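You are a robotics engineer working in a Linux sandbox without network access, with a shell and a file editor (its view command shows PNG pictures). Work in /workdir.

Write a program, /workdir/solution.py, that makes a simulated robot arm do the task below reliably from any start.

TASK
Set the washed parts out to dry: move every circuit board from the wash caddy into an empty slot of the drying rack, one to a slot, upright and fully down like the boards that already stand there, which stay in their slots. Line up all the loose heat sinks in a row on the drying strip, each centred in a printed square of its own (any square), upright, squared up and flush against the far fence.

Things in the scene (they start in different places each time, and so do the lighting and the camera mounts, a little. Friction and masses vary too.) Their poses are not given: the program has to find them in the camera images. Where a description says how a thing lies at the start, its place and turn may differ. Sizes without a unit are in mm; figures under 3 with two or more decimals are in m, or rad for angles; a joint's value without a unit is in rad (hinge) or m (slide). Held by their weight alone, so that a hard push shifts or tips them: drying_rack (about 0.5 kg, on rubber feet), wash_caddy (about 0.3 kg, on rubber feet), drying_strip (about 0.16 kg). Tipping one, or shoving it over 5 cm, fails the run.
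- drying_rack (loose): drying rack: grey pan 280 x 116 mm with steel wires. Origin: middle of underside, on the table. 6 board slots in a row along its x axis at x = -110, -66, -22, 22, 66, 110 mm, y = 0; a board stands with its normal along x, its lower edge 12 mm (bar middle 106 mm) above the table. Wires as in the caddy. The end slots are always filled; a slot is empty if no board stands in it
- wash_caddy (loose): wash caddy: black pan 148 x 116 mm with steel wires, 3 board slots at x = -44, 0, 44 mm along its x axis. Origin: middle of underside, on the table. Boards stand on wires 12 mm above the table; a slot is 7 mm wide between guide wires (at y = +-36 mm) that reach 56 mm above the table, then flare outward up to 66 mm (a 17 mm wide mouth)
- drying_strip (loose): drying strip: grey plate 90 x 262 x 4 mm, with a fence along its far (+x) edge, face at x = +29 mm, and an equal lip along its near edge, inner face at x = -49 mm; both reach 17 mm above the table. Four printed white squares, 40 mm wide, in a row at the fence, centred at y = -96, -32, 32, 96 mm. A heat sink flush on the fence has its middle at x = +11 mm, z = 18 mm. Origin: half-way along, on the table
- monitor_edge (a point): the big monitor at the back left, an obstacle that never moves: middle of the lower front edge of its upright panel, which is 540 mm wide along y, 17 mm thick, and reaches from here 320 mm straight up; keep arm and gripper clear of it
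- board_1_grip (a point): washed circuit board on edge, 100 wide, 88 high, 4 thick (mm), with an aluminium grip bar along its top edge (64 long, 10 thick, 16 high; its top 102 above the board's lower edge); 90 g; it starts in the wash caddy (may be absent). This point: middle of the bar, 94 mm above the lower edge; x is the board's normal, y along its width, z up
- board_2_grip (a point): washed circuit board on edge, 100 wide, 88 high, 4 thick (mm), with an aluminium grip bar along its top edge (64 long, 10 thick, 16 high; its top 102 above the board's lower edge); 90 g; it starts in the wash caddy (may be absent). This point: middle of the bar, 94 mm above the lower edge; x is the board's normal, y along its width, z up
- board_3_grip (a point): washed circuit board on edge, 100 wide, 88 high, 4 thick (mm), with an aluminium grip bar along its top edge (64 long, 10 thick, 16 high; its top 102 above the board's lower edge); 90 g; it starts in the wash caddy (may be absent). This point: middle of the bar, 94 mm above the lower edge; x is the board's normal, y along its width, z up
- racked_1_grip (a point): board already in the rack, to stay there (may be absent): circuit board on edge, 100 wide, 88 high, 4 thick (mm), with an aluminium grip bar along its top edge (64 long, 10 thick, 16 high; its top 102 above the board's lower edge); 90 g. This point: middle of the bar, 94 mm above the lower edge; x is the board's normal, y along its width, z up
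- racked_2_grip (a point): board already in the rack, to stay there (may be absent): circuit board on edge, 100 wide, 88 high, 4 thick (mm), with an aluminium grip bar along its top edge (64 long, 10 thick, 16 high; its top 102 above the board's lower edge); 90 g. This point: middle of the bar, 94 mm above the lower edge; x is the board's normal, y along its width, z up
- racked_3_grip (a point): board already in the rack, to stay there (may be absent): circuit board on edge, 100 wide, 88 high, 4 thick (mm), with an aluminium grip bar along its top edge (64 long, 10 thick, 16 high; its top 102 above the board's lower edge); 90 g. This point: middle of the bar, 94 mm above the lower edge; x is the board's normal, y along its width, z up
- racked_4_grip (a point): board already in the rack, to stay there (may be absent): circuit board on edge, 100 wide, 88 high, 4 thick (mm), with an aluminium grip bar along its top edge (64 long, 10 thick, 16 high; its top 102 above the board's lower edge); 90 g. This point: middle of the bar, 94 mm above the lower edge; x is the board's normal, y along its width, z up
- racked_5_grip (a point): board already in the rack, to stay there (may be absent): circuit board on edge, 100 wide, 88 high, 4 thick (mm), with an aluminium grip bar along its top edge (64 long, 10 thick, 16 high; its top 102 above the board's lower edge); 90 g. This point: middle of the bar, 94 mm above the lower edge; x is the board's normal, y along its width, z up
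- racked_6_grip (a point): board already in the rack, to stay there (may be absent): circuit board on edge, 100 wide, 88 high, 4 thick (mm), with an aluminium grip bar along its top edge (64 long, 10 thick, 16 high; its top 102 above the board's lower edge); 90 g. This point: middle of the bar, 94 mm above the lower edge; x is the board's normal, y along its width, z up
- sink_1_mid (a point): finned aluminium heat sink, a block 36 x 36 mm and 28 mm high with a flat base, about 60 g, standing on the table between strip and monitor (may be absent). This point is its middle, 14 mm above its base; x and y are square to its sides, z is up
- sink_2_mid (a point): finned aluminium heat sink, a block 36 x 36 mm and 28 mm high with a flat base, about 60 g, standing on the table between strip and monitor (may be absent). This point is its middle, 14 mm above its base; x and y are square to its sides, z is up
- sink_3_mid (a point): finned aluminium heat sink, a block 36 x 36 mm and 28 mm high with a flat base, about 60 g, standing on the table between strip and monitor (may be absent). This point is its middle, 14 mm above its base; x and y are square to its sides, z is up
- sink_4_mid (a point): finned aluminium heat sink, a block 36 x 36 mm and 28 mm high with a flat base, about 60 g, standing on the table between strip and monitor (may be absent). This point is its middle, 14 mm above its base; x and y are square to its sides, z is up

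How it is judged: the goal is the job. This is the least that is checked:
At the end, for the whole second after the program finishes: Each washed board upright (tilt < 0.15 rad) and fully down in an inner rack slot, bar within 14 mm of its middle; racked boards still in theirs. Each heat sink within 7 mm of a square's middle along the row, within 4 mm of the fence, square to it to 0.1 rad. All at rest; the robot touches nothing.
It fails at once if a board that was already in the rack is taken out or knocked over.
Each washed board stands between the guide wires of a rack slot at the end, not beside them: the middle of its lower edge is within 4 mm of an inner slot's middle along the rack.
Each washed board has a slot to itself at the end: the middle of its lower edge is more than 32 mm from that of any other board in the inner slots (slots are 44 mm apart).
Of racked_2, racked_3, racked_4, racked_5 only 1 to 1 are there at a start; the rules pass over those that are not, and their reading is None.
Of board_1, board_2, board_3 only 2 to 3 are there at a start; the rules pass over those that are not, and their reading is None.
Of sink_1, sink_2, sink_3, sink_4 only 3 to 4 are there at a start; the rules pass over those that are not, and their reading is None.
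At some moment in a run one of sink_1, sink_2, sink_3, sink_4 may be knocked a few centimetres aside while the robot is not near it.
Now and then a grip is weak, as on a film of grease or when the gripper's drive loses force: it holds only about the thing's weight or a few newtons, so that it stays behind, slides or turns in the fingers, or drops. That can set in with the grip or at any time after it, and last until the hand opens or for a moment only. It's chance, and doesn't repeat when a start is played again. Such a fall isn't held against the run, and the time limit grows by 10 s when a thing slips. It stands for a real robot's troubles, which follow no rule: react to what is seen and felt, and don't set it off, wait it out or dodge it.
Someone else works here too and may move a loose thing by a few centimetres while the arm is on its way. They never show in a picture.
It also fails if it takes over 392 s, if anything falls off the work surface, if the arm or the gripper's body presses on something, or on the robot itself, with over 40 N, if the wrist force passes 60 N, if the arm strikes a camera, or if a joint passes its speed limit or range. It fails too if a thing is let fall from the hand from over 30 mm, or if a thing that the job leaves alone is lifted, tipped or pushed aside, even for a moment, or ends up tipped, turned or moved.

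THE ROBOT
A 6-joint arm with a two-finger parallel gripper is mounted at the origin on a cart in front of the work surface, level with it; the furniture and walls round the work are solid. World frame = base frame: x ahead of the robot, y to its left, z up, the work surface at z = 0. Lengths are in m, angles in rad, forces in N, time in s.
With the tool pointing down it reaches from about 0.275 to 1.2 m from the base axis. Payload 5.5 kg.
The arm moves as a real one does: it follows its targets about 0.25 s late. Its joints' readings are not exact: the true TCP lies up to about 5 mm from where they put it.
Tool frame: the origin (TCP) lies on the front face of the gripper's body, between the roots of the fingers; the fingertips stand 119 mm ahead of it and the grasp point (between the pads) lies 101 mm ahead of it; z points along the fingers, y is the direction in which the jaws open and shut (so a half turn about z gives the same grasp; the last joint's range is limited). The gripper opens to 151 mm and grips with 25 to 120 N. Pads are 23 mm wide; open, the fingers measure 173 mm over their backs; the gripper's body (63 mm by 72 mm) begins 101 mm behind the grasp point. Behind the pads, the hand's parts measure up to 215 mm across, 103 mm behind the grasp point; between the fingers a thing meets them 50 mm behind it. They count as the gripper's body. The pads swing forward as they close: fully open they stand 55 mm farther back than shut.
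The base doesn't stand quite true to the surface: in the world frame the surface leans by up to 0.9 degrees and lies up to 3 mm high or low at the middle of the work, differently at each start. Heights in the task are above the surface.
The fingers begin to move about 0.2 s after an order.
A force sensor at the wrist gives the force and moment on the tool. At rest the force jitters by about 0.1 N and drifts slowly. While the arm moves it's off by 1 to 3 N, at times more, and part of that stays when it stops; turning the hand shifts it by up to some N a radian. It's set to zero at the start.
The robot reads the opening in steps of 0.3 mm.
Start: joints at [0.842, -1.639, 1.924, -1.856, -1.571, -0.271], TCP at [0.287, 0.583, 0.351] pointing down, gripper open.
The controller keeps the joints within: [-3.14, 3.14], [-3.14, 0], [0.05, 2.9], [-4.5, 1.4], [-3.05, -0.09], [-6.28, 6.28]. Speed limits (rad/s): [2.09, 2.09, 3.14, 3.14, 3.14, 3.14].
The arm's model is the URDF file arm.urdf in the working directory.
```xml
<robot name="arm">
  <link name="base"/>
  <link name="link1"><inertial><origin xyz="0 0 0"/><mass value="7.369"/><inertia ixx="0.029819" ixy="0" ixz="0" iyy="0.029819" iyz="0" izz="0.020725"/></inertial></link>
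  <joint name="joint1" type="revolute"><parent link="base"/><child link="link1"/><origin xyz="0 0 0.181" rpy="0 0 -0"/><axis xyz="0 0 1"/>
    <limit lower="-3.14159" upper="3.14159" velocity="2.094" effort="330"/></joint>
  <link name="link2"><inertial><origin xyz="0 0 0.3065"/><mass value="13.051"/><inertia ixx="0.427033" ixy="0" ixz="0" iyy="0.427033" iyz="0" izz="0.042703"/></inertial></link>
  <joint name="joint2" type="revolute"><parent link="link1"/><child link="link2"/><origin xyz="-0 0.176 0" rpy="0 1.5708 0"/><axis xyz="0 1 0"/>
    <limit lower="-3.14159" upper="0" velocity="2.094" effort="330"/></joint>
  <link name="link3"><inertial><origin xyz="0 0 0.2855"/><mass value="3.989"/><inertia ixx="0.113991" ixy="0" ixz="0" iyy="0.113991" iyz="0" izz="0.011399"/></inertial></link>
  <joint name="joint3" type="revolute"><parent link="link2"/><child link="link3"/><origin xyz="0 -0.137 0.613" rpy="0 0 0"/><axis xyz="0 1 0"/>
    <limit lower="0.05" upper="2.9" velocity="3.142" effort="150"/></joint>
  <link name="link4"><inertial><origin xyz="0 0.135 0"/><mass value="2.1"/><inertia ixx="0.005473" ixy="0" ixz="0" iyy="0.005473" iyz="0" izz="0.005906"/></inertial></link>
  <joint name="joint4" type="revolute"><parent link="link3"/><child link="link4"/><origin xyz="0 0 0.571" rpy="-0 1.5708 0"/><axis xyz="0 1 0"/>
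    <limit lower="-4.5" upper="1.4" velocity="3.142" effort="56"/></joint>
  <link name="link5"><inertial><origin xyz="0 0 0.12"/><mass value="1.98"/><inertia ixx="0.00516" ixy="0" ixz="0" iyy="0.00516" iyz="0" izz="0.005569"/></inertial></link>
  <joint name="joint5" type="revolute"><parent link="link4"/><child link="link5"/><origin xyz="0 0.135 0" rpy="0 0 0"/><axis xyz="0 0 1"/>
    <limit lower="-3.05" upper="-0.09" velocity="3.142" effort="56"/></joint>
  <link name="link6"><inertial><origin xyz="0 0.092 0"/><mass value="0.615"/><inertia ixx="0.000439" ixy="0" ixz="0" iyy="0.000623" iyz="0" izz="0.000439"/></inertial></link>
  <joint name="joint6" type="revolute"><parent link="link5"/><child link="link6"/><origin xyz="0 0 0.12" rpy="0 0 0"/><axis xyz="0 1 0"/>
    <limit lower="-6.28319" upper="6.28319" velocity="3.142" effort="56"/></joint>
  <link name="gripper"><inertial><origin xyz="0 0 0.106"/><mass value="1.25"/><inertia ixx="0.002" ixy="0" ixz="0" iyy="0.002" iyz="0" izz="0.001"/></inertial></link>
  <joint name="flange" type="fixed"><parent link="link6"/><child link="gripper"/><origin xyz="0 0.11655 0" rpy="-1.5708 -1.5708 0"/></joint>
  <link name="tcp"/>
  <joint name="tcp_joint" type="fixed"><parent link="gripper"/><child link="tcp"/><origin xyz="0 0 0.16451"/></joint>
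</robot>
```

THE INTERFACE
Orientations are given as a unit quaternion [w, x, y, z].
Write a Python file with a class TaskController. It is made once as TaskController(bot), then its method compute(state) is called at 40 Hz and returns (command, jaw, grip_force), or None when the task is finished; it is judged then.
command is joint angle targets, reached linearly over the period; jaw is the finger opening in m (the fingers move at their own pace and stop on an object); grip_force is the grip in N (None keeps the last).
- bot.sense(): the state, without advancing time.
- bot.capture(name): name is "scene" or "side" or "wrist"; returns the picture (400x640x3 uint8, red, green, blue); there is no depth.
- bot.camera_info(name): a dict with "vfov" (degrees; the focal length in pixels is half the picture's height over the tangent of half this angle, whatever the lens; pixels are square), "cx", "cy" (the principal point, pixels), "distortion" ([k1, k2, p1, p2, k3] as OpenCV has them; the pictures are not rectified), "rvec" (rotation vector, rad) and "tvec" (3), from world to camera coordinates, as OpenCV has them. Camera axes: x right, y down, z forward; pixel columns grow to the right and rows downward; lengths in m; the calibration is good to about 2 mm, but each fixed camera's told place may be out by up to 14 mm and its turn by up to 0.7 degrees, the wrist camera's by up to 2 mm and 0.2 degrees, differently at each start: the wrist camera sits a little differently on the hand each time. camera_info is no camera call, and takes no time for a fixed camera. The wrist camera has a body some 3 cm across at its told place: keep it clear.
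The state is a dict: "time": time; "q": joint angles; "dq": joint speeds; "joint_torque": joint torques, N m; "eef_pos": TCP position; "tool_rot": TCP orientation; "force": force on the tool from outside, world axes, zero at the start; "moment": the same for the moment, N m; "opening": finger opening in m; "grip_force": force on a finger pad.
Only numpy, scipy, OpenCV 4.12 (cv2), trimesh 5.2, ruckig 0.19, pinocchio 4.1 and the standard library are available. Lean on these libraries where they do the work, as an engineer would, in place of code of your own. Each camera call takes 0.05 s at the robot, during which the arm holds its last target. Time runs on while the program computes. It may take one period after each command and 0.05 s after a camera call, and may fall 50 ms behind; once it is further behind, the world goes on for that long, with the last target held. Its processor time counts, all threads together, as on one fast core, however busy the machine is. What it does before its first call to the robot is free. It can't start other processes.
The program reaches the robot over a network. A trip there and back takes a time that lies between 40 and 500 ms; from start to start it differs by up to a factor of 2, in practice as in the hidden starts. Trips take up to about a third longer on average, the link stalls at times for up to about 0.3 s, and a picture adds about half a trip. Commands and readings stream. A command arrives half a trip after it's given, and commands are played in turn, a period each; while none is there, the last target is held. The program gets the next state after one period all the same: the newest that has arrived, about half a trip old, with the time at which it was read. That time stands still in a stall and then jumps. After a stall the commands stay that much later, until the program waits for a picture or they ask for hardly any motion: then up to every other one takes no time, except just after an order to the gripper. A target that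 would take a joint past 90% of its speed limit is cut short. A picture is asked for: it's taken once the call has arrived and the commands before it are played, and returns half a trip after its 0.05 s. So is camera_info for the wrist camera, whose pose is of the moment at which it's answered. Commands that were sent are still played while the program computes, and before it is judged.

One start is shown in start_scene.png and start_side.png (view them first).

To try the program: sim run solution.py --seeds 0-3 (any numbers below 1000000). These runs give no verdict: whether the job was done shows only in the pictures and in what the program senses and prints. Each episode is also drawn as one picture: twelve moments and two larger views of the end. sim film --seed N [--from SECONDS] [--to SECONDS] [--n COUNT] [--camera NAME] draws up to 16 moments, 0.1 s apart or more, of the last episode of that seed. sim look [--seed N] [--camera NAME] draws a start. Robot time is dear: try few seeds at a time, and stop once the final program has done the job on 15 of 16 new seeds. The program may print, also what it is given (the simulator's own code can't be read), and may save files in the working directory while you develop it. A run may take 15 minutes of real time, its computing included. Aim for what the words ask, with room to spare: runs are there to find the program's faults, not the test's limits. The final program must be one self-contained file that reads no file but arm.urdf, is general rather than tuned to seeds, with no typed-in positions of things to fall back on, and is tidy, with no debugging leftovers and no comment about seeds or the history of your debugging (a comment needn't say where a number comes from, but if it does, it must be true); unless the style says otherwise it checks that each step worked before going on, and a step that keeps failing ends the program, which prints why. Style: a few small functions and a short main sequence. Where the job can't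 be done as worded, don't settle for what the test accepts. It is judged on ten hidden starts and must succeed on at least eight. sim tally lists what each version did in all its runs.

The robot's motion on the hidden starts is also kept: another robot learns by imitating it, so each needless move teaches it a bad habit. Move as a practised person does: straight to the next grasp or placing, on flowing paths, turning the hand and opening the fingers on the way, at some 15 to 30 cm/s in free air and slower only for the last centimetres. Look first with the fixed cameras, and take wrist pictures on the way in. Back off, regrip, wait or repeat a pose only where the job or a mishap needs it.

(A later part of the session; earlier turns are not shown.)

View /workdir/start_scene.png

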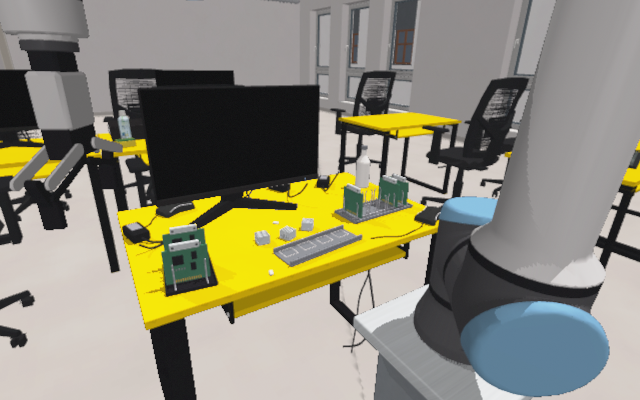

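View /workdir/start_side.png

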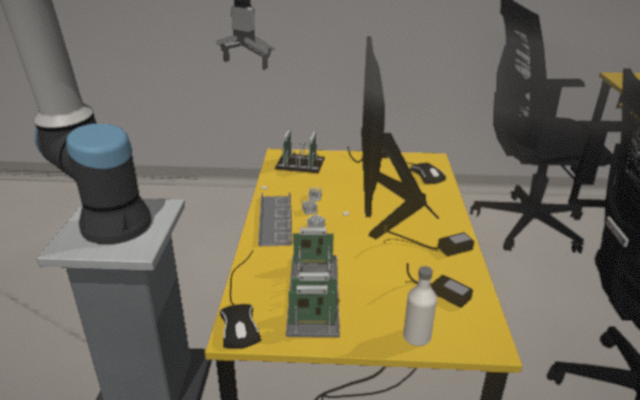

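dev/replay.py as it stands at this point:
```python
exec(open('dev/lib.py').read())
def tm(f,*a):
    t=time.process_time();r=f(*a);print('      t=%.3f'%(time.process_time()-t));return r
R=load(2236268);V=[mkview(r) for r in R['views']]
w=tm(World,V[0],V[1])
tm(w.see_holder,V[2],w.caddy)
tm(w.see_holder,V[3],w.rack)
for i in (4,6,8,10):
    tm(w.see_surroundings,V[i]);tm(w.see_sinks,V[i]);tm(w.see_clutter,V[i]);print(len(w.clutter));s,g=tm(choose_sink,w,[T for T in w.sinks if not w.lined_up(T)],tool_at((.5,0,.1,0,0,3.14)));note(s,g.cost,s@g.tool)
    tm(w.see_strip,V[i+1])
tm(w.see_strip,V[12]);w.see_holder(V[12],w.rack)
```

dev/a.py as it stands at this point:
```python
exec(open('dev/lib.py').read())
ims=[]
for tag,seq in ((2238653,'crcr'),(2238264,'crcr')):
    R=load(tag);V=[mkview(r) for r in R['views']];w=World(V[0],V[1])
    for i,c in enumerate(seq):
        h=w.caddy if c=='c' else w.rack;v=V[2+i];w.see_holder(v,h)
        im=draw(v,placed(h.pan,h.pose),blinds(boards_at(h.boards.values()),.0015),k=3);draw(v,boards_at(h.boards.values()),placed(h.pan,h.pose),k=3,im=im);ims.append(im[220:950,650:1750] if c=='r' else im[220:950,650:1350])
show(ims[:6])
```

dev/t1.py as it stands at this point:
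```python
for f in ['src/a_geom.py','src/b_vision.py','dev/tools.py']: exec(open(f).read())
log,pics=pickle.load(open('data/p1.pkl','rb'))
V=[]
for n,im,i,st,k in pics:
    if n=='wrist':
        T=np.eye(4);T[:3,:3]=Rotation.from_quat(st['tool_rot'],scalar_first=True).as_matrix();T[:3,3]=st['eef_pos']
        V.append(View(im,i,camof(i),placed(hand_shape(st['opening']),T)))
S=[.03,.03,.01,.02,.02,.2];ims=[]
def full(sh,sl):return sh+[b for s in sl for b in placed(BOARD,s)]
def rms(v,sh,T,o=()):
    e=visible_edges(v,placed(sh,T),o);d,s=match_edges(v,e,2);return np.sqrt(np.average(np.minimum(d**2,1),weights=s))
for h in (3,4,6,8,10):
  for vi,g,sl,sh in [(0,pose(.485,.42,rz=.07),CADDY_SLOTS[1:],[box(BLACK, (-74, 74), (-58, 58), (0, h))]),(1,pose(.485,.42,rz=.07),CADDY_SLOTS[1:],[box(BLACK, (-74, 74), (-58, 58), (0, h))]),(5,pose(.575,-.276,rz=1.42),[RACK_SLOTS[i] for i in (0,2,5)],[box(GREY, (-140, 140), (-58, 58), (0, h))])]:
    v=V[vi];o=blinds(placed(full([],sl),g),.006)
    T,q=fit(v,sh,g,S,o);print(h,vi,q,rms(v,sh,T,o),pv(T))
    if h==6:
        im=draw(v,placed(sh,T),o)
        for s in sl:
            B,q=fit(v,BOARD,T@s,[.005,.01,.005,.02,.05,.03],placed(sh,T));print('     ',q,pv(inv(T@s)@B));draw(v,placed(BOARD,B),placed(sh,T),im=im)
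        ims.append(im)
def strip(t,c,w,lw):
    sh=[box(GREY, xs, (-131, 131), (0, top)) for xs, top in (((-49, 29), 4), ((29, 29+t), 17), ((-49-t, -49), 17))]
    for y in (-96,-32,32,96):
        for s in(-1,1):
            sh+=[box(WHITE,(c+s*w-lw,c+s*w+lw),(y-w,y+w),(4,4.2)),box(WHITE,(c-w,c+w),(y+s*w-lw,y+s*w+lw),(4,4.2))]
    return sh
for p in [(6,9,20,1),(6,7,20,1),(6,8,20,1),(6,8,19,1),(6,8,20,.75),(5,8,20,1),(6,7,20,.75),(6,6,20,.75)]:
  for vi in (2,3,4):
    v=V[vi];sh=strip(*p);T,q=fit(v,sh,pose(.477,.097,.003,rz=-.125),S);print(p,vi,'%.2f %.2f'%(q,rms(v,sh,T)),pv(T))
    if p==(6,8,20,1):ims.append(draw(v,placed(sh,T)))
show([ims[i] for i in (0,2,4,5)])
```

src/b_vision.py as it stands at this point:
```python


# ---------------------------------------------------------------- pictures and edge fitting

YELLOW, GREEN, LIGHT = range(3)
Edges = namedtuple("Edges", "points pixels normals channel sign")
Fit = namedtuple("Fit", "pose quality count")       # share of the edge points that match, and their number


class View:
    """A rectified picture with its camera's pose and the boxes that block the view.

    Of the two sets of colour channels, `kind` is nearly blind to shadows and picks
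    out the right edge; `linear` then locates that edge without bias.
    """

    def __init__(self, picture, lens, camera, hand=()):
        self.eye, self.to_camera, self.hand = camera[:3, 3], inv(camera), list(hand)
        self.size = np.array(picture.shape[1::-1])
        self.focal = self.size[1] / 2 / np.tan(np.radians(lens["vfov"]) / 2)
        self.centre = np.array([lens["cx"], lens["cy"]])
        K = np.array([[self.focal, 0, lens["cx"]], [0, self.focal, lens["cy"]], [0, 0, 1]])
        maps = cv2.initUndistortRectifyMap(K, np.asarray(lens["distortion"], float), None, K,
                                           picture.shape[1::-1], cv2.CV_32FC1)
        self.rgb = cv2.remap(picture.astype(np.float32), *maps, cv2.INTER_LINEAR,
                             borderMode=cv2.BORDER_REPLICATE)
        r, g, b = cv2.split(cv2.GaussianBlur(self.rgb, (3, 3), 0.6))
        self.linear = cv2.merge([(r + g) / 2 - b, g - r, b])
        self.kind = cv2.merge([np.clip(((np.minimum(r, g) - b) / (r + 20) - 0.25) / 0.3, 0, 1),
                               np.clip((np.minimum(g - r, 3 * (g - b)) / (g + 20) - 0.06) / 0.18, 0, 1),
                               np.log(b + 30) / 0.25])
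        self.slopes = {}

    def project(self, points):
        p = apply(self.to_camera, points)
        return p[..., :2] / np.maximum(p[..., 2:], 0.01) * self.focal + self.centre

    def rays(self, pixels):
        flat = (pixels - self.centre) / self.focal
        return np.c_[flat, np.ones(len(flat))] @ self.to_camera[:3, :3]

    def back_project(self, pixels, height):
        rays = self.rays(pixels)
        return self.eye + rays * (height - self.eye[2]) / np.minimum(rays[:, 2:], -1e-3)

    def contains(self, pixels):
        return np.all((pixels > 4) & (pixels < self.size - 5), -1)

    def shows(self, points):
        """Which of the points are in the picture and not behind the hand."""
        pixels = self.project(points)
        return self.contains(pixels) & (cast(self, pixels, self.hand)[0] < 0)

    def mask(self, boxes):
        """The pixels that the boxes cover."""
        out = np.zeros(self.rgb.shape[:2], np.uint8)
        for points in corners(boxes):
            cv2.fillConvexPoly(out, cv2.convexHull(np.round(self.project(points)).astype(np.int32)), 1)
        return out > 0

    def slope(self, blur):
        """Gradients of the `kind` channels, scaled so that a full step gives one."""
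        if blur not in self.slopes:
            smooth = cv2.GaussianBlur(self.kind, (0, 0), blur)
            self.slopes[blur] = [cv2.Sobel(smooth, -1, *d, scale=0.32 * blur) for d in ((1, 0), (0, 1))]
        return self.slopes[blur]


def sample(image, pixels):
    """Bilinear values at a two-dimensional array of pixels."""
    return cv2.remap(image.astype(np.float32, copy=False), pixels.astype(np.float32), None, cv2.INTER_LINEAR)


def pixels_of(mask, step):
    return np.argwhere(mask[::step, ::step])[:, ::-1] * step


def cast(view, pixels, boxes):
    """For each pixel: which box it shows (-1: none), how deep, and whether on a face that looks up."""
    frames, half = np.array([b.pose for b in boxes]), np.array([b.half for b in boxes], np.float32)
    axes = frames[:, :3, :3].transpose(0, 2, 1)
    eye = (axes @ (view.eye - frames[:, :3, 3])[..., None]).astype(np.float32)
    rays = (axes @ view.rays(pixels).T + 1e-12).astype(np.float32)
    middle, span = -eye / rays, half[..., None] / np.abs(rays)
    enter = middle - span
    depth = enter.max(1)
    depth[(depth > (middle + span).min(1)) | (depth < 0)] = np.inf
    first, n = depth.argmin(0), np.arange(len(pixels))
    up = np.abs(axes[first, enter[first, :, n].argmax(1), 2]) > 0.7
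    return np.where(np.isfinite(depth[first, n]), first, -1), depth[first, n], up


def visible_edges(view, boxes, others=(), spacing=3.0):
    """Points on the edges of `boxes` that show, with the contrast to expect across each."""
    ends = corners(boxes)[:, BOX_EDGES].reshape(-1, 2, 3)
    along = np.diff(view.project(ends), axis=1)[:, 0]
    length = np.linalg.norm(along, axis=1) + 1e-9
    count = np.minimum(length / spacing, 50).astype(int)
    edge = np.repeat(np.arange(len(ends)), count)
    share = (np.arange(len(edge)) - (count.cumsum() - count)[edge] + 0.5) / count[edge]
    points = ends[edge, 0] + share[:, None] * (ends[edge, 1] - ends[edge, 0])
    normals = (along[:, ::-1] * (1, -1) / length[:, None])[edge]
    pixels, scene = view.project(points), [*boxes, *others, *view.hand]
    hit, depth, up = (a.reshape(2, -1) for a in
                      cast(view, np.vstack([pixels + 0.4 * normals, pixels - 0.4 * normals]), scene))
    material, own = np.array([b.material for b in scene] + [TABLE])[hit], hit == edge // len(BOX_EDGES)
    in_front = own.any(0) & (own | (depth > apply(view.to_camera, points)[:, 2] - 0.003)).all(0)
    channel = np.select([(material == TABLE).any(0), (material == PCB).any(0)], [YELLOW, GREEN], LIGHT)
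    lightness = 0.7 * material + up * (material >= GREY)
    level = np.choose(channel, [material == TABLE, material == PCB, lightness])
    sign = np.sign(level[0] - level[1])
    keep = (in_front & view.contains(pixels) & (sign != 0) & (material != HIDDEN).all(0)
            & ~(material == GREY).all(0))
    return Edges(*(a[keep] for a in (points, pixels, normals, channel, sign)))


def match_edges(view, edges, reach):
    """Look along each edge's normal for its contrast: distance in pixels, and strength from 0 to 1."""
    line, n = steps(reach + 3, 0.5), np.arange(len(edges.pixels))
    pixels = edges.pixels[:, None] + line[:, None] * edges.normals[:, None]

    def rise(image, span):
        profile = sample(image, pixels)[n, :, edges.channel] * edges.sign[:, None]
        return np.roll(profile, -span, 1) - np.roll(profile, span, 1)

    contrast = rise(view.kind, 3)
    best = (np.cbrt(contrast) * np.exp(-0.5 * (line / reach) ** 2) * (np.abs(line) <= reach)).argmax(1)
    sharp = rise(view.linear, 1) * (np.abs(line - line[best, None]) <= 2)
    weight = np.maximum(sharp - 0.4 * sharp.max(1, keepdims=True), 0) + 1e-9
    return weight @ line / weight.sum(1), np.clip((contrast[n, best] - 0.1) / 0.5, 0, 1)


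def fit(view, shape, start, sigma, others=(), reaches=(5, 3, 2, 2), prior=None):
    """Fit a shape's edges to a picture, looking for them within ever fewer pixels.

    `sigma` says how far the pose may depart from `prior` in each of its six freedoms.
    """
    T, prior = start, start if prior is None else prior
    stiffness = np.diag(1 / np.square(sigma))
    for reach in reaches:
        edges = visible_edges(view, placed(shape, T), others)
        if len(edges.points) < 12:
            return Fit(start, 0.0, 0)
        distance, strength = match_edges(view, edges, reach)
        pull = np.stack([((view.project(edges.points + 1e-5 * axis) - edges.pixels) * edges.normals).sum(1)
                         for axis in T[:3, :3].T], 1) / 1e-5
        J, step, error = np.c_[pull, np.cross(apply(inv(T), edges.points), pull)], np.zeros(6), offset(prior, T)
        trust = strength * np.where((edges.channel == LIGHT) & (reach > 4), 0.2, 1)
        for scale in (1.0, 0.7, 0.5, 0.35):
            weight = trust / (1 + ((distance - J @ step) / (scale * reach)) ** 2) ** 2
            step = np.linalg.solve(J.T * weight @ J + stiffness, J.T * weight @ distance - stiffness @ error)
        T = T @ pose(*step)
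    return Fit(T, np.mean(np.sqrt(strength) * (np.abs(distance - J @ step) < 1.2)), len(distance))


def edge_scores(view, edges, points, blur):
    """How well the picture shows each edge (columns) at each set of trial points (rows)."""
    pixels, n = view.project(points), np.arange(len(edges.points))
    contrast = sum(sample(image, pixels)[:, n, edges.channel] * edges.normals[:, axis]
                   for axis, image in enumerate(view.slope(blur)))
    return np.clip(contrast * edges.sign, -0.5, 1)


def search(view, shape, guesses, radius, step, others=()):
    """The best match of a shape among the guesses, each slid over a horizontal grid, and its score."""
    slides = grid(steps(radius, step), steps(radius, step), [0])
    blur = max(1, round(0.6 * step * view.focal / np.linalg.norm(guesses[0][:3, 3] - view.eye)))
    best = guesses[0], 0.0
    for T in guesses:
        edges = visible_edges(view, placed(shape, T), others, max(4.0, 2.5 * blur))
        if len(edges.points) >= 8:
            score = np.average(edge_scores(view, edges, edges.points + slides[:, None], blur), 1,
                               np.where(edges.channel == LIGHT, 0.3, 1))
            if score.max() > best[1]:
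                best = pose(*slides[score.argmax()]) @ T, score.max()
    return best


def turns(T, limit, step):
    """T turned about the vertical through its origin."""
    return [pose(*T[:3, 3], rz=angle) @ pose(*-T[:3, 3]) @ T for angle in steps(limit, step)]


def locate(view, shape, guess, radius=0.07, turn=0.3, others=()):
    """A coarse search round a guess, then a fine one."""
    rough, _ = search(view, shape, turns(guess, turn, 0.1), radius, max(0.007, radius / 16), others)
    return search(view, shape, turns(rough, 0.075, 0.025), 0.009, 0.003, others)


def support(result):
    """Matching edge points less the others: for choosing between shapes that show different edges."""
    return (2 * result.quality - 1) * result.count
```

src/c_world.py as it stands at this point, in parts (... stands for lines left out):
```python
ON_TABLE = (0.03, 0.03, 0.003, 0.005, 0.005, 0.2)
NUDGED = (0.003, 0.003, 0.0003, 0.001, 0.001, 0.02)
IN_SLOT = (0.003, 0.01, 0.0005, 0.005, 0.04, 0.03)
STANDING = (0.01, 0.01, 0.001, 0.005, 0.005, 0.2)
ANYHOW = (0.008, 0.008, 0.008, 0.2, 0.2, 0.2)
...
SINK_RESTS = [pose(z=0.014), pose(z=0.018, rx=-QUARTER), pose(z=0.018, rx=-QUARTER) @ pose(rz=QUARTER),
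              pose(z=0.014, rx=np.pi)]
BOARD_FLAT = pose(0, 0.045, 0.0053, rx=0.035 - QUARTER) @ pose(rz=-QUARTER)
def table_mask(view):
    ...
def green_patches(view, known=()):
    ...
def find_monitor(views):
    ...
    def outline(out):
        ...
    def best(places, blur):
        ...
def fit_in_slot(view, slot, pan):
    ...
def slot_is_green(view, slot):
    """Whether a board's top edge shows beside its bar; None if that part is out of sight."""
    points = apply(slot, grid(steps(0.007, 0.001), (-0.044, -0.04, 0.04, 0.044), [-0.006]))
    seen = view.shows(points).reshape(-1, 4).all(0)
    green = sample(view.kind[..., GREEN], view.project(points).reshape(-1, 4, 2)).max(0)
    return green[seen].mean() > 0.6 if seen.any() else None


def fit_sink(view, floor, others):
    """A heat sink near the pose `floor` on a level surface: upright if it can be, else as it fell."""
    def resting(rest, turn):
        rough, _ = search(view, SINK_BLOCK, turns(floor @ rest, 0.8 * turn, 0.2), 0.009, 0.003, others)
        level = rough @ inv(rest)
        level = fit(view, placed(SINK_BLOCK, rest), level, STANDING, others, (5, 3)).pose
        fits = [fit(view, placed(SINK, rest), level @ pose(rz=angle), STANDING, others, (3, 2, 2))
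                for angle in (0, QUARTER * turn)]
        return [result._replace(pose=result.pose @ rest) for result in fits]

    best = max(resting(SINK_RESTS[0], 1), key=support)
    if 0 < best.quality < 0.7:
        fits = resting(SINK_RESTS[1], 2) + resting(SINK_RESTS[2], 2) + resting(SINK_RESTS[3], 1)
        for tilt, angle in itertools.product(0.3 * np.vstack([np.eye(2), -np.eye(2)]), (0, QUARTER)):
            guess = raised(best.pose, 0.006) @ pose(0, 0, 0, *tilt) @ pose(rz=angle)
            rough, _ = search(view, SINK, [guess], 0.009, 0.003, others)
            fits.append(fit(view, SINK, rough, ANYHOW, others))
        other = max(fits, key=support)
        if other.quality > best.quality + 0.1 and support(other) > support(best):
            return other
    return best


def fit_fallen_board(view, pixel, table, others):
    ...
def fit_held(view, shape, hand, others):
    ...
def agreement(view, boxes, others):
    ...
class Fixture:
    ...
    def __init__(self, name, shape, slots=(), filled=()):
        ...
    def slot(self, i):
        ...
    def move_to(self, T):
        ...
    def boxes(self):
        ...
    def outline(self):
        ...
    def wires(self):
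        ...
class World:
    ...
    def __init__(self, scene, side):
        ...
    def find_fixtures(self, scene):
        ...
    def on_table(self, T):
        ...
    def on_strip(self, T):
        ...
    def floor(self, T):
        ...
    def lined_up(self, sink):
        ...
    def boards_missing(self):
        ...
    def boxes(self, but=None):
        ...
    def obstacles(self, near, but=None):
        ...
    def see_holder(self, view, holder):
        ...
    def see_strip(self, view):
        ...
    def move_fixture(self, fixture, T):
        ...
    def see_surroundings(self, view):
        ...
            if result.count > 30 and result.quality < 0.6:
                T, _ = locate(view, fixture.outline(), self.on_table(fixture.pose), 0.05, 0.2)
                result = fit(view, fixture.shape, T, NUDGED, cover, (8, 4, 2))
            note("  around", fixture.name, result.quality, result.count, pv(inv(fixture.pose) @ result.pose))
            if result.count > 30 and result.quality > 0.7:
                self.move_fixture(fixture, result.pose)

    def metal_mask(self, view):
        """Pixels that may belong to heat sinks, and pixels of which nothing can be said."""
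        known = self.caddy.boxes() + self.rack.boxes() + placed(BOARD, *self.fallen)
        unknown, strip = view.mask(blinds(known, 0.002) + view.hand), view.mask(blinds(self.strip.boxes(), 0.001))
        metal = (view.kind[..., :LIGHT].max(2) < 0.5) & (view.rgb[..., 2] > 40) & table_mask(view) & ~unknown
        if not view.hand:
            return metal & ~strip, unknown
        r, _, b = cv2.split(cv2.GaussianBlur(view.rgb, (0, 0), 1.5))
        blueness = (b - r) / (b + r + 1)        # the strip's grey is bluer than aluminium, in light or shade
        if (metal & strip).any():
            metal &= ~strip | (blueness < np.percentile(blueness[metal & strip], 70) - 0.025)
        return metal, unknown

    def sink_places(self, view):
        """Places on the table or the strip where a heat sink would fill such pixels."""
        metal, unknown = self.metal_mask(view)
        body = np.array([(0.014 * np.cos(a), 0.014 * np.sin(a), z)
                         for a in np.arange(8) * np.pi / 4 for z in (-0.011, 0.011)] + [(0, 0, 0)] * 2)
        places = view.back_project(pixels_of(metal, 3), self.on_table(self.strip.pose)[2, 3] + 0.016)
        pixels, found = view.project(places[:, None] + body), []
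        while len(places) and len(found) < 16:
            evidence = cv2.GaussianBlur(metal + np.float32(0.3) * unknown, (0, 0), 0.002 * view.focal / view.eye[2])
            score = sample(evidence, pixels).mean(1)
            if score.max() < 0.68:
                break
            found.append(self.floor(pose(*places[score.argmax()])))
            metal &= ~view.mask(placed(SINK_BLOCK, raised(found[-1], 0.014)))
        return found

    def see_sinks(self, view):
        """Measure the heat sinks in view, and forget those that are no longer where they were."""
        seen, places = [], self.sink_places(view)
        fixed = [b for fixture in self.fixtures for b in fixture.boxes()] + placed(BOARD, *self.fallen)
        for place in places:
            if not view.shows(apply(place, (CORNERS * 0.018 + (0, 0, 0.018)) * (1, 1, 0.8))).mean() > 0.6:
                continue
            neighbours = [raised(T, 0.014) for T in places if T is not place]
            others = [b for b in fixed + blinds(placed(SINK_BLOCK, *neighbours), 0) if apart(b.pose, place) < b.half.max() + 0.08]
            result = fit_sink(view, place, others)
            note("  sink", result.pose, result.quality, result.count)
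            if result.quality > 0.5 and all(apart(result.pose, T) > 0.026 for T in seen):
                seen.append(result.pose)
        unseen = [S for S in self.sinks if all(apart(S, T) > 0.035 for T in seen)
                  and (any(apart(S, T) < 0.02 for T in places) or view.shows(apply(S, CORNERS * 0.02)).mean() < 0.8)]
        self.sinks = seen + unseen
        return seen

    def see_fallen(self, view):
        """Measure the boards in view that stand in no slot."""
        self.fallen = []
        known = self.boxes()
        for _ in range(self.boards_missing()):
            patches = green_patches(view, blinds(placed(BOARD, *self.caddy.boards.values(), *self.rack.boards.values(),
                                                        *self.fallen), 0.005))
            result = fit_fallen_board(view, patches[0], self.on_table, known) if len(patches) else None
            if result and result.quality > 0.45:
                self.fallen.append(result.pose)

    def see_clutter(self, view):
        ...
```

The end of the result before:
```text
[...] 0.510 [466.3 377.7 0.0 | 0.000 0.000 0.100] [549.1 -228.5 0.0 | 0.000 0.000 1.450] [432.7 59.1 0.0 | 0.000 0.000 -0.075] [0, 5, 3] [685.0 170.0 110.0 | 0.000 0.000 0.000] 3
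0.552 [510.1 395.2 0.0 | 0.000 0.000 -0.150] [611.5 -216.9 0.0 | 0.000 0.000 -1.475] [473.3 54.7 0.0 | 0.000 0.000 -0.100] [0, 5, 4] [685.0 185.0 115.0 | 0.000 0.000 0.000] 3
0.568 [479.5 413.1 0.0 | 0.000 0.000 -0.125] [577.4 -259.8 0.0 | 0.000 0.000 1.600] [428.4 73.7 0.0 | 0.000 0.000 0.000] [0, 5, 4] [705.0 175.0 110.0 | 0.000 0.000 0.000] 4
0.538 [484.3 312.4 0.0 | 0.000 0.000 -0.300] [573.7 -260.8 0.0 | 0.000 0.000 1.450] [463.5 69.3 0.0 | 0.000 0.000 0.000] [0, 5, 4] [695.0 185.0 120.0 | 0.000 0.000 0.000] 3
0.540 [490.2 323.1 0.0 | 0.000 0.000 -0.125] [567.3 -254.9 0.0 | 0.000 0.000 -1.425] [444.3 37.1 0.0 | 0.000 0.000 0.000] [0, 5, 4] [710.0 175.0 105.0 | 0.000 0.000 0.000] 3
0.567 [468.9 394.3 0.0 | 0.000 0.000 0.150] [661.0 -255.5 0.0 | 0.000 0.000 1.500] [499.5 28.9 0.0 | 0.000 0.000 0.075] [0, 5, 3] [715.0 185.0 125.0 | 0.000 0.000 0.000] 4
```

```bash
cd /workdir; cat > dev/a.py <<'E'
exec(open('dev/lib.py').read())
ims=[]
for tag,i in ((2238653,13),(2238653,14),(2238653,5),(2238264,5),(2238023,4),(2236268,11)):
    R=load(tag);v=mkview(R['views'][i]);r,g,b=cv2.split(v.rgb);m=cv2.erode((v.kind[...,:2].max(2)<.05).astype('f4'),np.ones((3,3)))
    bl=lambda a:cv2.GaussianBlur(a*m,(0,0),1.3)
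    c=bl(b-r)/(bl(b+r)+1e-3);ims+=[v.rgb.astype('u1'),np.repeat(np.clip(128+c*1500,0,255).astype('u1')[...,None],3,2)]
show(ims,4)
E
python dev/a.py
```

View /workdir/data/v.png

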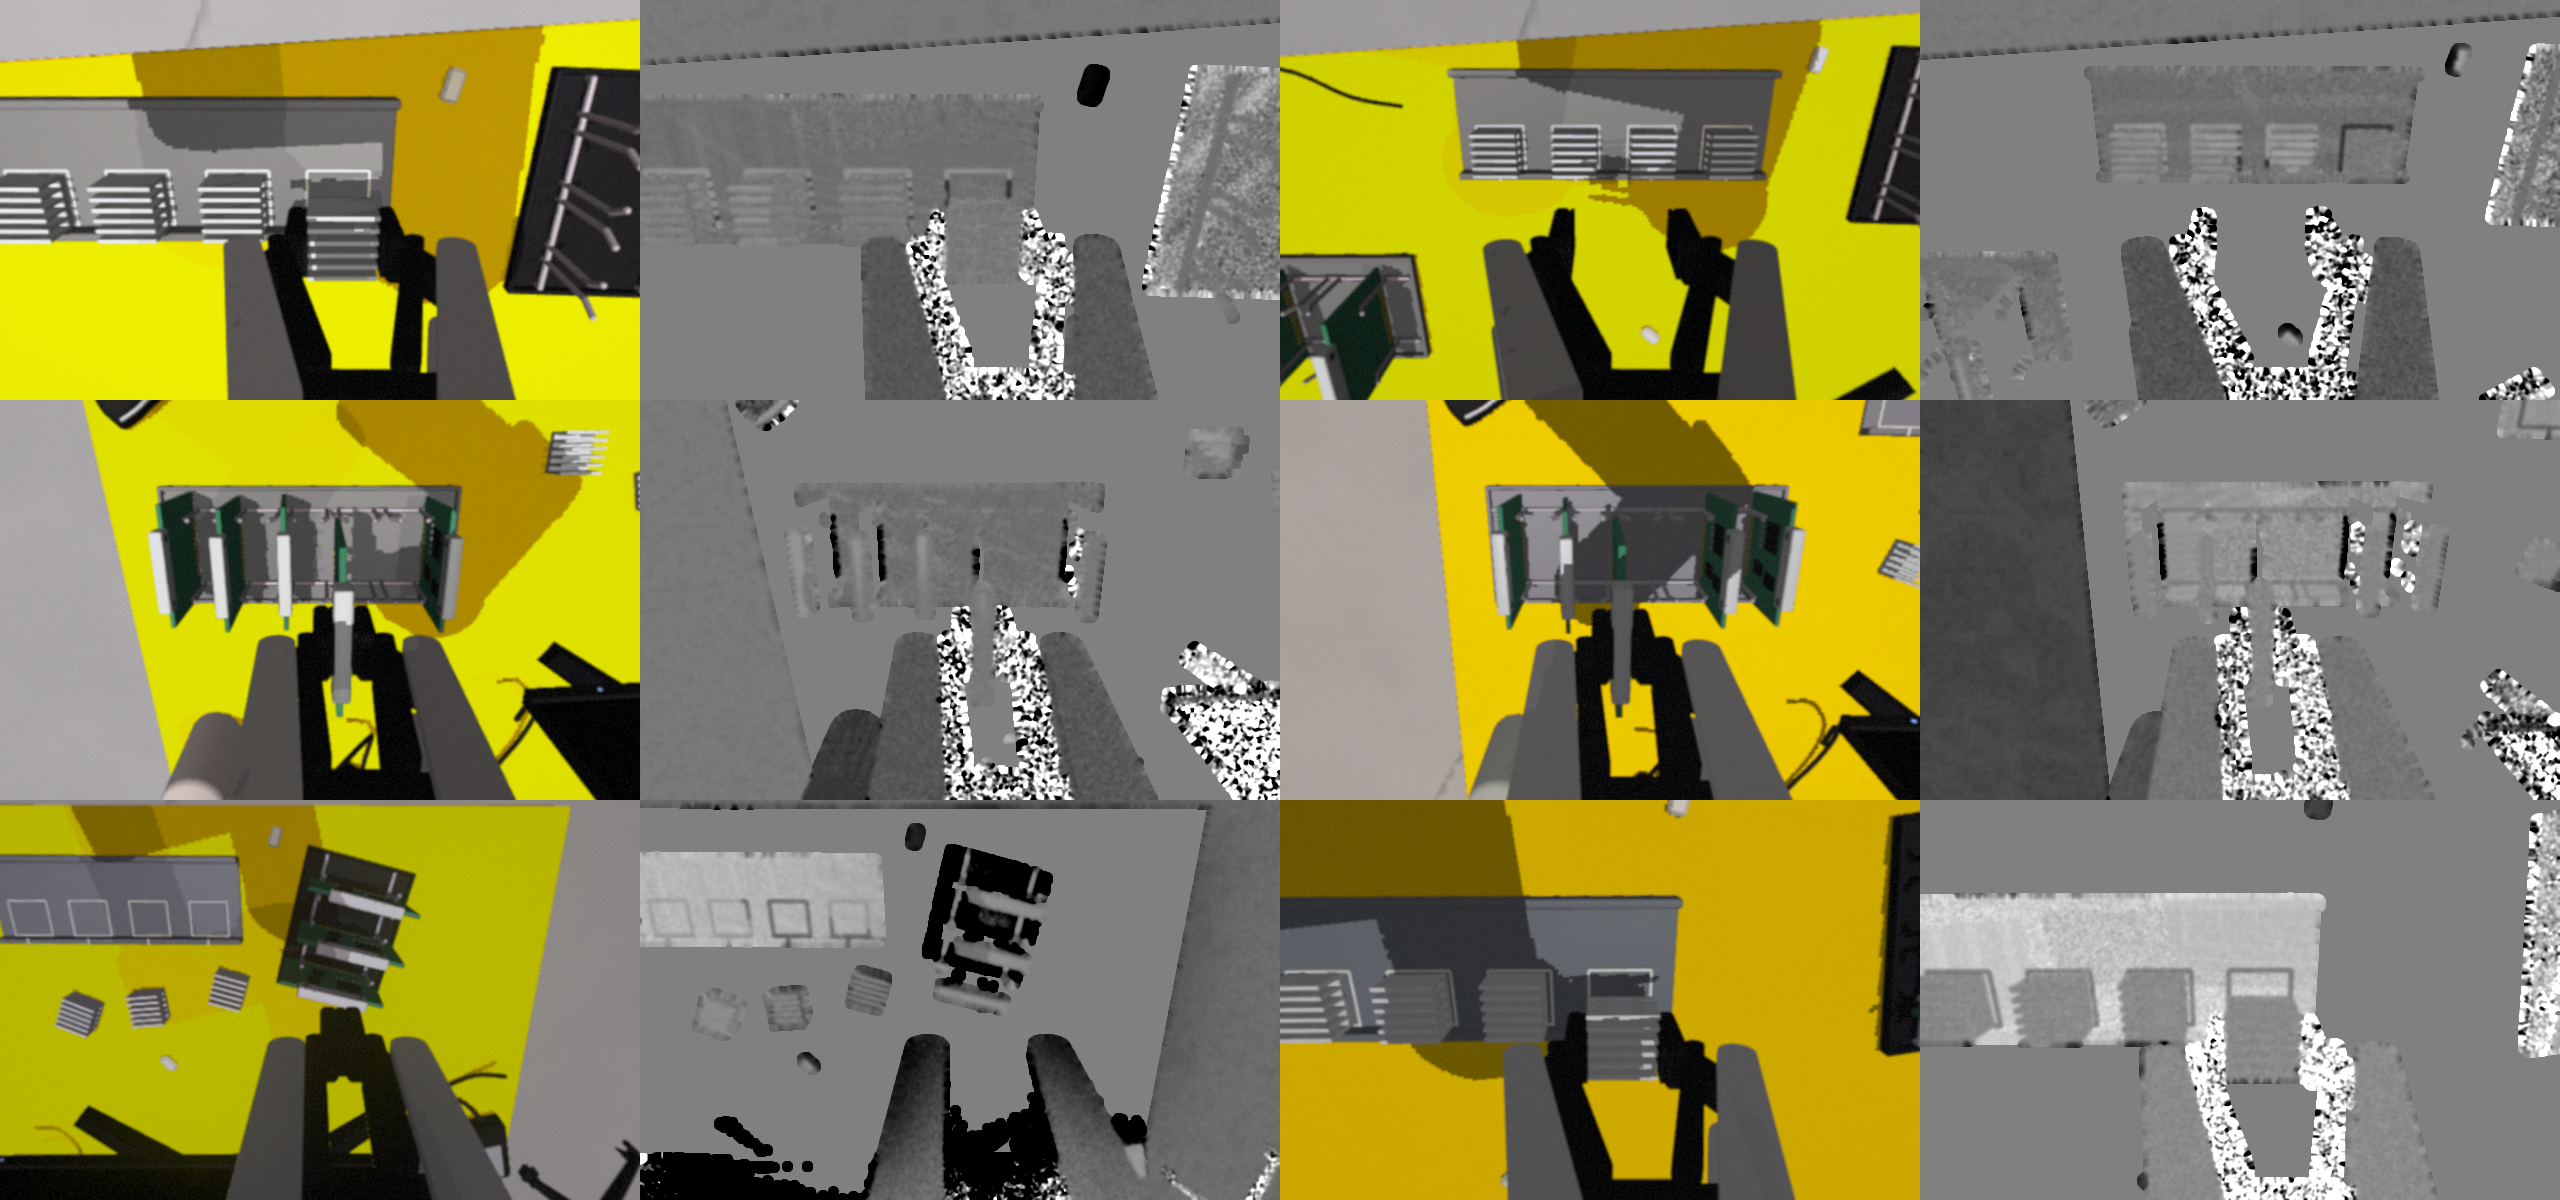

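```bash
cd /workdir; python - <<'E'
s=open('src/b_vision.py').read()
s=s.replace("""    keep = (in_front & view.contains(pixels) & (sign != 0) & (material != HIDDEN).all(0)
            & ~(material == GREY).all(0))
""","""    keep = (in_front & view.contains(pixels) & (sign != 0) & (material != HIDDEN).all(0)
            & ~(material == GREY).all(0) & ~((material == METAL).any(0) & (material == WHITE).any(0)))
    sign[((material == METAL) & ~up).any(0) & (material == GREY).any(0)] = 0        # either may be the lighter
""")
s=s.replace("""        profile = sample(image, pixels)[n, :, edges.channel] * edges.sign[:, None]
        return np.roll(profile, -span, 1) - np.roll(profile, span, 1)
""","""        profile = sample(image, pixels)[n, :, edges.channel]
        return signed(np.roll(profile, -span, 1) - np.roll(profile, span, 1), edges.sign[:, None])
""")
s=s.replace("np.clip(contrast * edges.sign, -0.5, 1)","np.clip(signed(contrast, edges.sign), -0.5, 1)")
s=s.replace("def match_edges(","""def signed(contrast, sign):
    return np.where(sign == 0, 0.7 * np.abs(contrast), sign * contrast)


def match_edges(""")
open('src/b_vision.py','w').write(s)
s=open('src/c_world.py').read()
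a=s.index("    def metal_mask");b=s.index("    def see_sinks")
s=s[:a]+'''    def sink_places(self, view):
        """Places on the table where a heat sink would fill grey pixels that nothing else explains."""
        known = [b for fixture in self.fixtures for b in fixture.boxes()] + placed(BOARD, *self.fallen)
        unknown = view.mask(blinds(known, 0.002) + view.hand)
        grey = (view.kind[..., :LIGHT].max(2) < 0.5) & (view.rgb[..., 2] > 40) & table_mask(view) & ~unknown
        body = np.array([(0.014 * np.cos(a), 0.014 * np.sin(a), z)
                         for a in np.arange(8) * np.pi / 4 for z in (-0.011, 0.011)] + [(0, 0, 0)] * 2)
        places = view.back_project(pixels_of(grey, 3)[:30000], self.on_table(self.strip.pose)[2, 3] + 0.014)
        pixels, found = view.project(places[:, None] + body), []
        while len(places) and len(found) < 16:
            evidence = cv2.GaussianBlur(grey + np.float32(0.3) * unknown, (0, 0), 0.002 * view.focal / view.eye[2])
            score = sample(evidence, pixels).mean(1)
            if score.max() < 0.66:
                break
            found.append(self.floor(pose(*places[score.argmax()])))
            grey &= ~view.mask(placed(SINK_BLOCK, raised(found[-1], 0.014)))
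        return found

'''+s[b:]
a=s.index("    def see_sinks");b=s.index("    def see_fallen")
s=s[:a]+'''    def see_sinks(self, view):
        """Measure the heat sinks in view, and forget those that are no longer where they were."""
        places, finned = self.sink_places(view), find_fins(view, self.strip.pose)
        places = finned + [T for T in places if all(apart(T, other) > 0.025 for other in finned)]
        fixed = self.caddy.boxes() + self.rack.boxes() + placed(STRIP + PRINT, self.strip.pose) + placed(BOARD, *self.fallen)
        seen = []
        for i, place in enumerate(places):
            if view.shows(apply(place, CORNERS * (0.018, 0.018, 0.014) + (0, 0, 0.014))).mean() < 0.6:
                continue
            neighbours = blinds(placed(SINK_BLOCK, *(raised(T, 0.014) for T in places if T is not place)), 0)
            others = [b for b in fixed + neighbours if gap([b], placed(SINK_BLOCK, place)) < 0.03]
            result = fit_sink(view, self.floor(place), others, i < len(finned))
            note("  sink", i < len(finned), result.pose, result.quality, result.count)
            if result.quality > 0.5 and all(apart(result.pose, T) > 0.026 for T in seen):
                seen.append(result.pose)
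        unseen = [S for S in self.sinks if all(apart(S, T) > 0.035 for T in seen)
                  and (any(apart(S, T) < 0.02 for T in places) or view.shows(apply(S, CORNERS * 0.02)).mean() < 0.9)]
        self.sinks = seen + unseen
        return seen

'''+s[b:]
s=s.replace('''def fit_sink(view, floor, others):''','''def find_fins(view, strip):
    """Poses on the strip's plate under the striped tops of upright heat sinks."""
    xs, ys = np.arange(-85, 66), np.arange(-160, 161)
    pixels = view.project(apply(strip, grid(xs, ys, [32]) * MM)).reshape(len(xs), len(ys), 2)
    light = sample(view.kind[..., LIGHT], pixels)
    usable = (view.kind[..., YELLOW] < 0.5) & ~view.mask(view.hand + blinds(placed(PRINT, strip), 0.001))
    ripple = np.clip((light - cv2.GaussianBlur(light, (0, 0), 2)) / 0.12, -1, 1) * sample(usable, pixels)
    u, v = grid(steps(25, 1), steps(25, 1)).T
    angles, scores = np.arange(30) * np.pi / 30, []
    for angle in angles:
        along, across = u * np.cos(angle) + v * np.sin(angle), v * np.cos(angle) - u * np.sin(angle)
        stripes = -np.cos(2 * np.pi * across / 6.64) * (np.abs(along) < 18) * (np.abs(across) < 19.9)
        stripes = (stripes / np.abs(stripes).sum()).reshape(51, 51).astype(np.float32)
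        scores.append(cv2.matchTemplate(ripple, stripes, cv2.TM_CCORR))
    scores, found = np.array(scores), []
    while scores.max() > 0.25 and len(found) < 5:
        k, i, j = np.unravel_index(scores.argmax(), scores.shape)
        note("  fins", scores.max(), xs[i + 25], ys[j + 25], angles[k])
        found.append(strip @ pose(xs[i + 25] * MM, ys[j + 25] * MM, 0.004, rz=angles[k]))
        scores[:, max(i - 32, 0):i + 33, max(j - 32, 0):j + 33] = 0
    return found


def fit_sink(view, floor, others, finned):''')
s=s.replace('''    best = max(resting(SINK_RESTS[0], 1), key=support)
    if 0 < best.quality < 0.7:
        fits = resting(SINK_RESTS[1], 2) + resting(SINK_RESTS[2], 2) + resting(SINK_RESTS[3], 1)
''','''    if finned:
        best = max((fit(view, SINK, floor @ pose(0, y, 0.014), STANDING, others, (3, 2, 2))
                    for y in steps(0.00664, 0.00664)), key=lambda result: result.quality)
    else:
        best = max(resting(SINK_RESTS[0], 1), key=support)
    if 0 < best.quality < 0.6:
        fits = resting(SINK_RESTS[1], 2) + resting(SINK_RESTS[2], 2) + resting(SINK_RESTS[3], 1)
''')
s=s.replace("others = [b for b in fixed + neighbours if gap([b], placed(SINK_BLOCK, place)) < 0.03]","others = [b for b in fixed + neighbours if apart(b.pose, place) < b.half.max() + 0.05]")
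open('src/c_world.py','w').write(s)
E
cat > dev/replay.py <<'E'
exec(open('dev/lib.py').read())
def tm(f,*a):
    t=time.process_time();r=f(*a);print('      t=%.3f'%(time.process_time()-t));return r
ims=[]
for tag,ids in ((2236268,(5,7,8,9,10,11,12)),(2238653,(7,9,11,12,13,14))):
    R=load(tag);V=[mkview(r) for r in R['views']];w=World(V[0],V[1])
    for i in ids:
        print('--',tag,i)
        if i in(8,10) or (tag,i)==(2238653,12): w.see_surroundings(V[i]);tm(w.see_sinks,V[i])
        else: tm(w.see_strip,V[i])
        if i>10: ims.append(draw(V[i],placed(SINK,*w.sinks),placed(STRIP+PRINT,w.strip.pose))[:600])
show(ims)
E
python dev/replay.py
```

```text
-- 2236268 5
  fins 0.25056252 7 15 1.571
  sink True [479.2 117.6 17.4 | -3.142 -0.002 3.017] 0.543 116
  sink False [585.3 156.5 16.1 | -0.005 0.002 1.841] 0.945 301
strip [475.7 97.5 2.9 | 0.000 -0.000 -0.121] 0.899 ['[1.1 20.4 14.5 | -3.141 -0.002 3.138]False']
      t=0.291
-- 2236268 7
  fins 0.51055837 9 -99 1.571
  sink True [473.5 -0.6 20.6 | -0.001 0.003 1.455] 0.573 286
  sink False [604.5 264.7 16.5 | -0.001 0.001 1.201] 0.944 111
strip [476.0 97.6 3.1 | 0.000 -0.006 -0.121] 0.899 ['[9.5 -97.8 17.4 | 0.005 0.003 1.576]True']
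      t=0.282
-- 2236268 8
  around caddy 1.000 55 [-2.8 8.2 0.1 | -0.000 -0.000 -0.005]
  around rack 0.000 0 [-0.0 -0.0 0.0 | 0.000 0.000 -0.000]
  around strip 1.000 92 [5.7 -1.0 -0.0 | -0.000 0.000 0.015]
  sink False [586.1 155.5 18.6 | -0.001 0.001 1.847] 0.813 237
  sink False [605.0 263.9 17.3 | -0.004 0.002 1.216] 0.946 156
      t=0.080
-- 2236268 9
  fins 0.52372915 10 -98 1.571
  fins 0.52350855 4 -33 1.571
  fins 0.25029624 6 91 1.571
  sink True [480.5 -2.2 21.7 | -0.004 0.002 1.471] 0.640 313
  sink True [488.7 62.8 20.9 | -0.005 0.002 1.474] 0.569 288
  sink True [492.2 197.3 19.6 | -3.140 0.002 1.469] 0.508 110
  sink False [605.6 264.6 16.5 | -0.007 0.001 1.205] 0.977 158
strip [481.5 96.2 3.6 | -0.000 -0.006 -0.107] 0.870 ['[9.7 -98.0 18.0 | 0.002 0.002 1.578]True', '[10.8 -32.5 17.2 | 0.001 0.002 1.581]True', '[-0.1 101.6 16.0 | -3.134 0.001 1.576]False']
      t=0.428
-- 2236268 10
  around caddy 1.000 63 [-0.1 -2.6 -0.0 | 0.000 0.000 -0.002]
  around rack 0.000 0 [-0.0 -0.0 0.0 | 0.000 0.000 -0.000]
  around strip 1.000 83 [-0.1 -1.4 0.0 | 0.000 0.000 0.001]
  fins 0.46229216 9 5 1.466
  fins 0.26076916 11 -33 1.571
  sink True [489.9 89.1 25.1 | -1.561 -0.001 3.045] 0.842 74
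  sink True [488.6 60.8 22.0 | -0.006 0.001 1.469] 0.710 144
  sink False [604.8 262.7 18.3 | -0.006 0.001 1.214] 0.816 238
      t=0.207
-- 2236268 11
  fins 0.54388857 4 -33 1.571
  fins 0.50804454 10 30 1.571
  fins 0.5046444 10 -96 1.571
  fins 0.2911356 3 96 1.571
  sink True [488.7 62.6 22.3 | -0.003 0.001 1.473] 0.584 329
  sink True [494.7 125.4 21.9 | -0.001 0.002 1.471] 0.573 277
  sink True [480.8 0.2 23.1 | -0.003 0.001 1.473] 0.821 230
  sink True [494.0 188.8 32.8 | -0.366 0.025 1.459] 0.493 154
  sink False [530.3 183.7 21.1 | -1.572 -0.000 -1.684] 0.439 48
strip [481.6 96.0 4.4 | -0.001 -0.001 -0.107] 0.839 ['[10.7 -32.5 17.9 | -0.002 0.000 1.580]True', '[9.9 30.6 17.6 | -0.000 0.001 1.578]True', '[9.4 -95.4 18.6 | -0.002 -0.000 1.580]True']
      t=0.630
-- 2236268 12
  fins 0.75732934 -32 86 1.466
  fins 0.5243838 13 15 1.676
  fins 0.4443739 11 -97 1.571
  fins 0.44062138 13 -44 1.676
  fins 0.36265436 -33 53 1.571
  sink True [460.9 184.8 18.5 | 0.000 0.000 1.385] 0.819 148
  sink True [495.3 120.0 27.3 | 0.021 0.372 1.455] 0.735 192
  sink True [479.9 -2.5 18.7 | 0.001 0.000 1.451] 0.795 109
  sink True [488.4 60.6 26.2 | 0.025 -0.020 1.469] 0.778 180
  sink True [455.1 163.4 30.1 | 0.154 -0.059 1.436] 0.451 154
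  sink False [791.9 -407.6 17.4 | -3.140 0.000 0.804] 0.300 71
  sink False [847.2 -419.0 30.8 | 0.413 0.020 0.913] 0.388 45
  sink False [621.2 -386.6 17.6 | -3.141 0.001 0.679] 0.412 77
strip [481.9 95.5 0.8 | -0.001 -0.000 -0.123] 0.811 ['[-31.9 86.0 17.7 | 0.001 -0.000 1.509]False', '[10.2 26.0 26.5 | 0.022 0.372 1.578]False', '[10.1 -97.5 17.8 | 0.001 -0.000 1.574]True', '[10.7 -33.9 25.3 | 0.025 -0.021 1.592]True']
      t=0.742
-- 2238653 7
  fins 0.30408144 21 -84 1.571
  fins 0.2881522 8 -37 1.571
  fins 0.27937865 8 17 1.571
  fins 0.259526 -58 -107 1.571
  sink True [446.9 -23.7 52.7 | -0.121 0.016 1.513] 0.611 286
  sink True [432.8 32.0 12.0 | -3.139 -0.003 1.501] 0.637 102
  sink True [436.5 87.6 12.5 | 3.140 -0.002 3.072] 0.692 104
  sink True [383.8 -37.3 17.9 | -1.577 0.001 1.495] 0.604 177
  sink False [538.4 147.0 11.1 | -0.010 -0.007 1.914] 0.969 307
  sink False [470.1 -22.7 40.1 | -0.319 -0.099 1.573] 0.821 207
strip [433.1 69.2 -1.7 | 0.005 0.000 -0.069] 0.927 ['[20.2 -91.5 54.9 | -0.121 0.021 1.581]False', '[2.2 -37.1 13.9 | -3.140 0.003 1.569]False', '[2.1 18.6 14.1 | -3.138 -0.002 3.141]False', '[-41.9 -109.6 20.2 | -1.577 0.006 1.564]False']
      t=0.810
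-- 2238653 9
  fins 0.79584515 10 -97 1.571
  fins 0.31014782 4 -30 1.571
  sink True [437.4 -28.2 16.0 | 0.000 0.001 1.497] 0.887 287
  sink True [434.6 35.8 51.3 | -0.110 0.129 1.436] 0.610 290
  sink False [523.9 214.3 10.8 | -0.012 -0.007 1.825] 0.982 277
strip [433.9 69.3 -2.1 | 0.006 -0.006 -0.067] 0.962 ['[10.1 -96.9 18.5 | 0.006 0.007 1.564]True', '[3.2 -33.0 53.6 | -0.105 0.135 1.504]False']
      t=0.273
-- 2238653 11
  fins 0.78968257 10 -96 1.571
  fins 0.721418 4 -34 1.571
  fins 0.3662302 4 35 1.571
  sink True [437.6 -28.7 16.5 | -0.003 0.002 1.499] 0.936 331
  sink True [442.1 35.4 16.7 | -0.002 0.001 1.499] 0.909 288
  sink True [438.8 100.2 52.5 | -0.105 0.017 1.491] 0.614 286
strip [434.3 68.8 -1.6 | 0.007 -0.007 -0.068] 0.973 ['[10.1 -96.9 18.8 | 0.005 0.009 1.567]True', '[10.2 -32.6 18.5 | 0.006 0.007 1.567]True', '[2.8 32.1 53.9 | -0.098 0.024 1.559]False']
      t=0.261
-- 2238653 12
  around caddy 1.000 125 [-11.0 -3.6 -1.3 | 0.000 0.000 -0.004]
  around rack 0.000 0 [0.0 0.0 0.0 | 0.000 0.000 0.000]
  around strip 1.000 97 [0.6 -0.6 -0.0 | 0.000 -0.000 0.000]
  fins 0.57390445 13 39 1.571
  fins 0.29572672 13 -17 1.466
  sink True [447.6 95.2 16.6 | 0.010 0.269 1.472] 0.685 194
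  sink False [523.3 211.6 13.6 | -0.008 0.000 1.822] 0.994 238
      t=0.191
-- 2238653 13
  fins 0.83536524 10 -32 1.571
  fins 0.79082406 10 32 1.571
  fins 0.5199413 10 -90 1.571
  fins 0.30128416 -46 45 1.571
  fins 0.27329215 3 98 1.571
  sink True [442.4 36.0 18.4 | -0.001 -0.000 1.500] 0.926 314
  sink True [446.7 100.0 18.9 | -0.001 -0.002 1.499] 0.912 272
  sink True [438.3 -21.9 18.4 | -0.001 0.000 1.489] 0.722 258
  sink True [397.8 116.0 19.2 | -0.001 0.000 1.527] 0.199 338
  sink True [443.5 163.1 53.5 | -0.120 0.111 1.446] 0.624 290
strip [435.0 68.6 -1.2 | 0.002 -0.000 -0.069] 0.960 ['[9.6 -32.0 19.7 | -0.001 0.002 1.569]True', '[9.5 32.1 20.0 | -0.001 0.000 1.569]True', '[9.5 -90.1 19.9 | -0.000 0.003 1.559]False', '[1.9 94.9 54.6 | -0.120 0.113 1.515]False']
      t=0.420
-- 2238653 14
  fins 0.8578286 11 -32 1.571
  fins 0.85325 11 29 1.571
  fins 0.83697486 11 96 1.571
  fins 0.80191106 11 -97 1.571
  fins 0.29266316 10 63 1.571
  sink True [443.0 34.9 15.1 | -0.001 -0.003 1.499] 0.922 224
  sink True [447.5 96.3 15.3 | -0.001 -0.002 1.491] 0.940 202
  sink True [452.3 163.0 15.8 | 0.000 -0.003 1.499] 0.953 193
  sink True [438.2 -29.4 15.0 | -0.001 -0.003 1.495] 0.910 242
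  sink True [451.5 139.0 15.4 | 3.141 -0.002 1.579] 0.463 83
strip [434.8 68.6 -2.9 | 0.001 -0.000 -0.073] 0.975 ['[10.6 -33.0 18.0 | -0.000 -0.002 1.572]True', '[10.6 28.6 18.1 | -0.001 -0.002 1.564]True', '[10.6 95.4 18.6 | 0.000 -0.002 1.572]True', '[10.5 -97.4 17.9 | -0.000 -0.002 1.568]True']
      t=0.262
```

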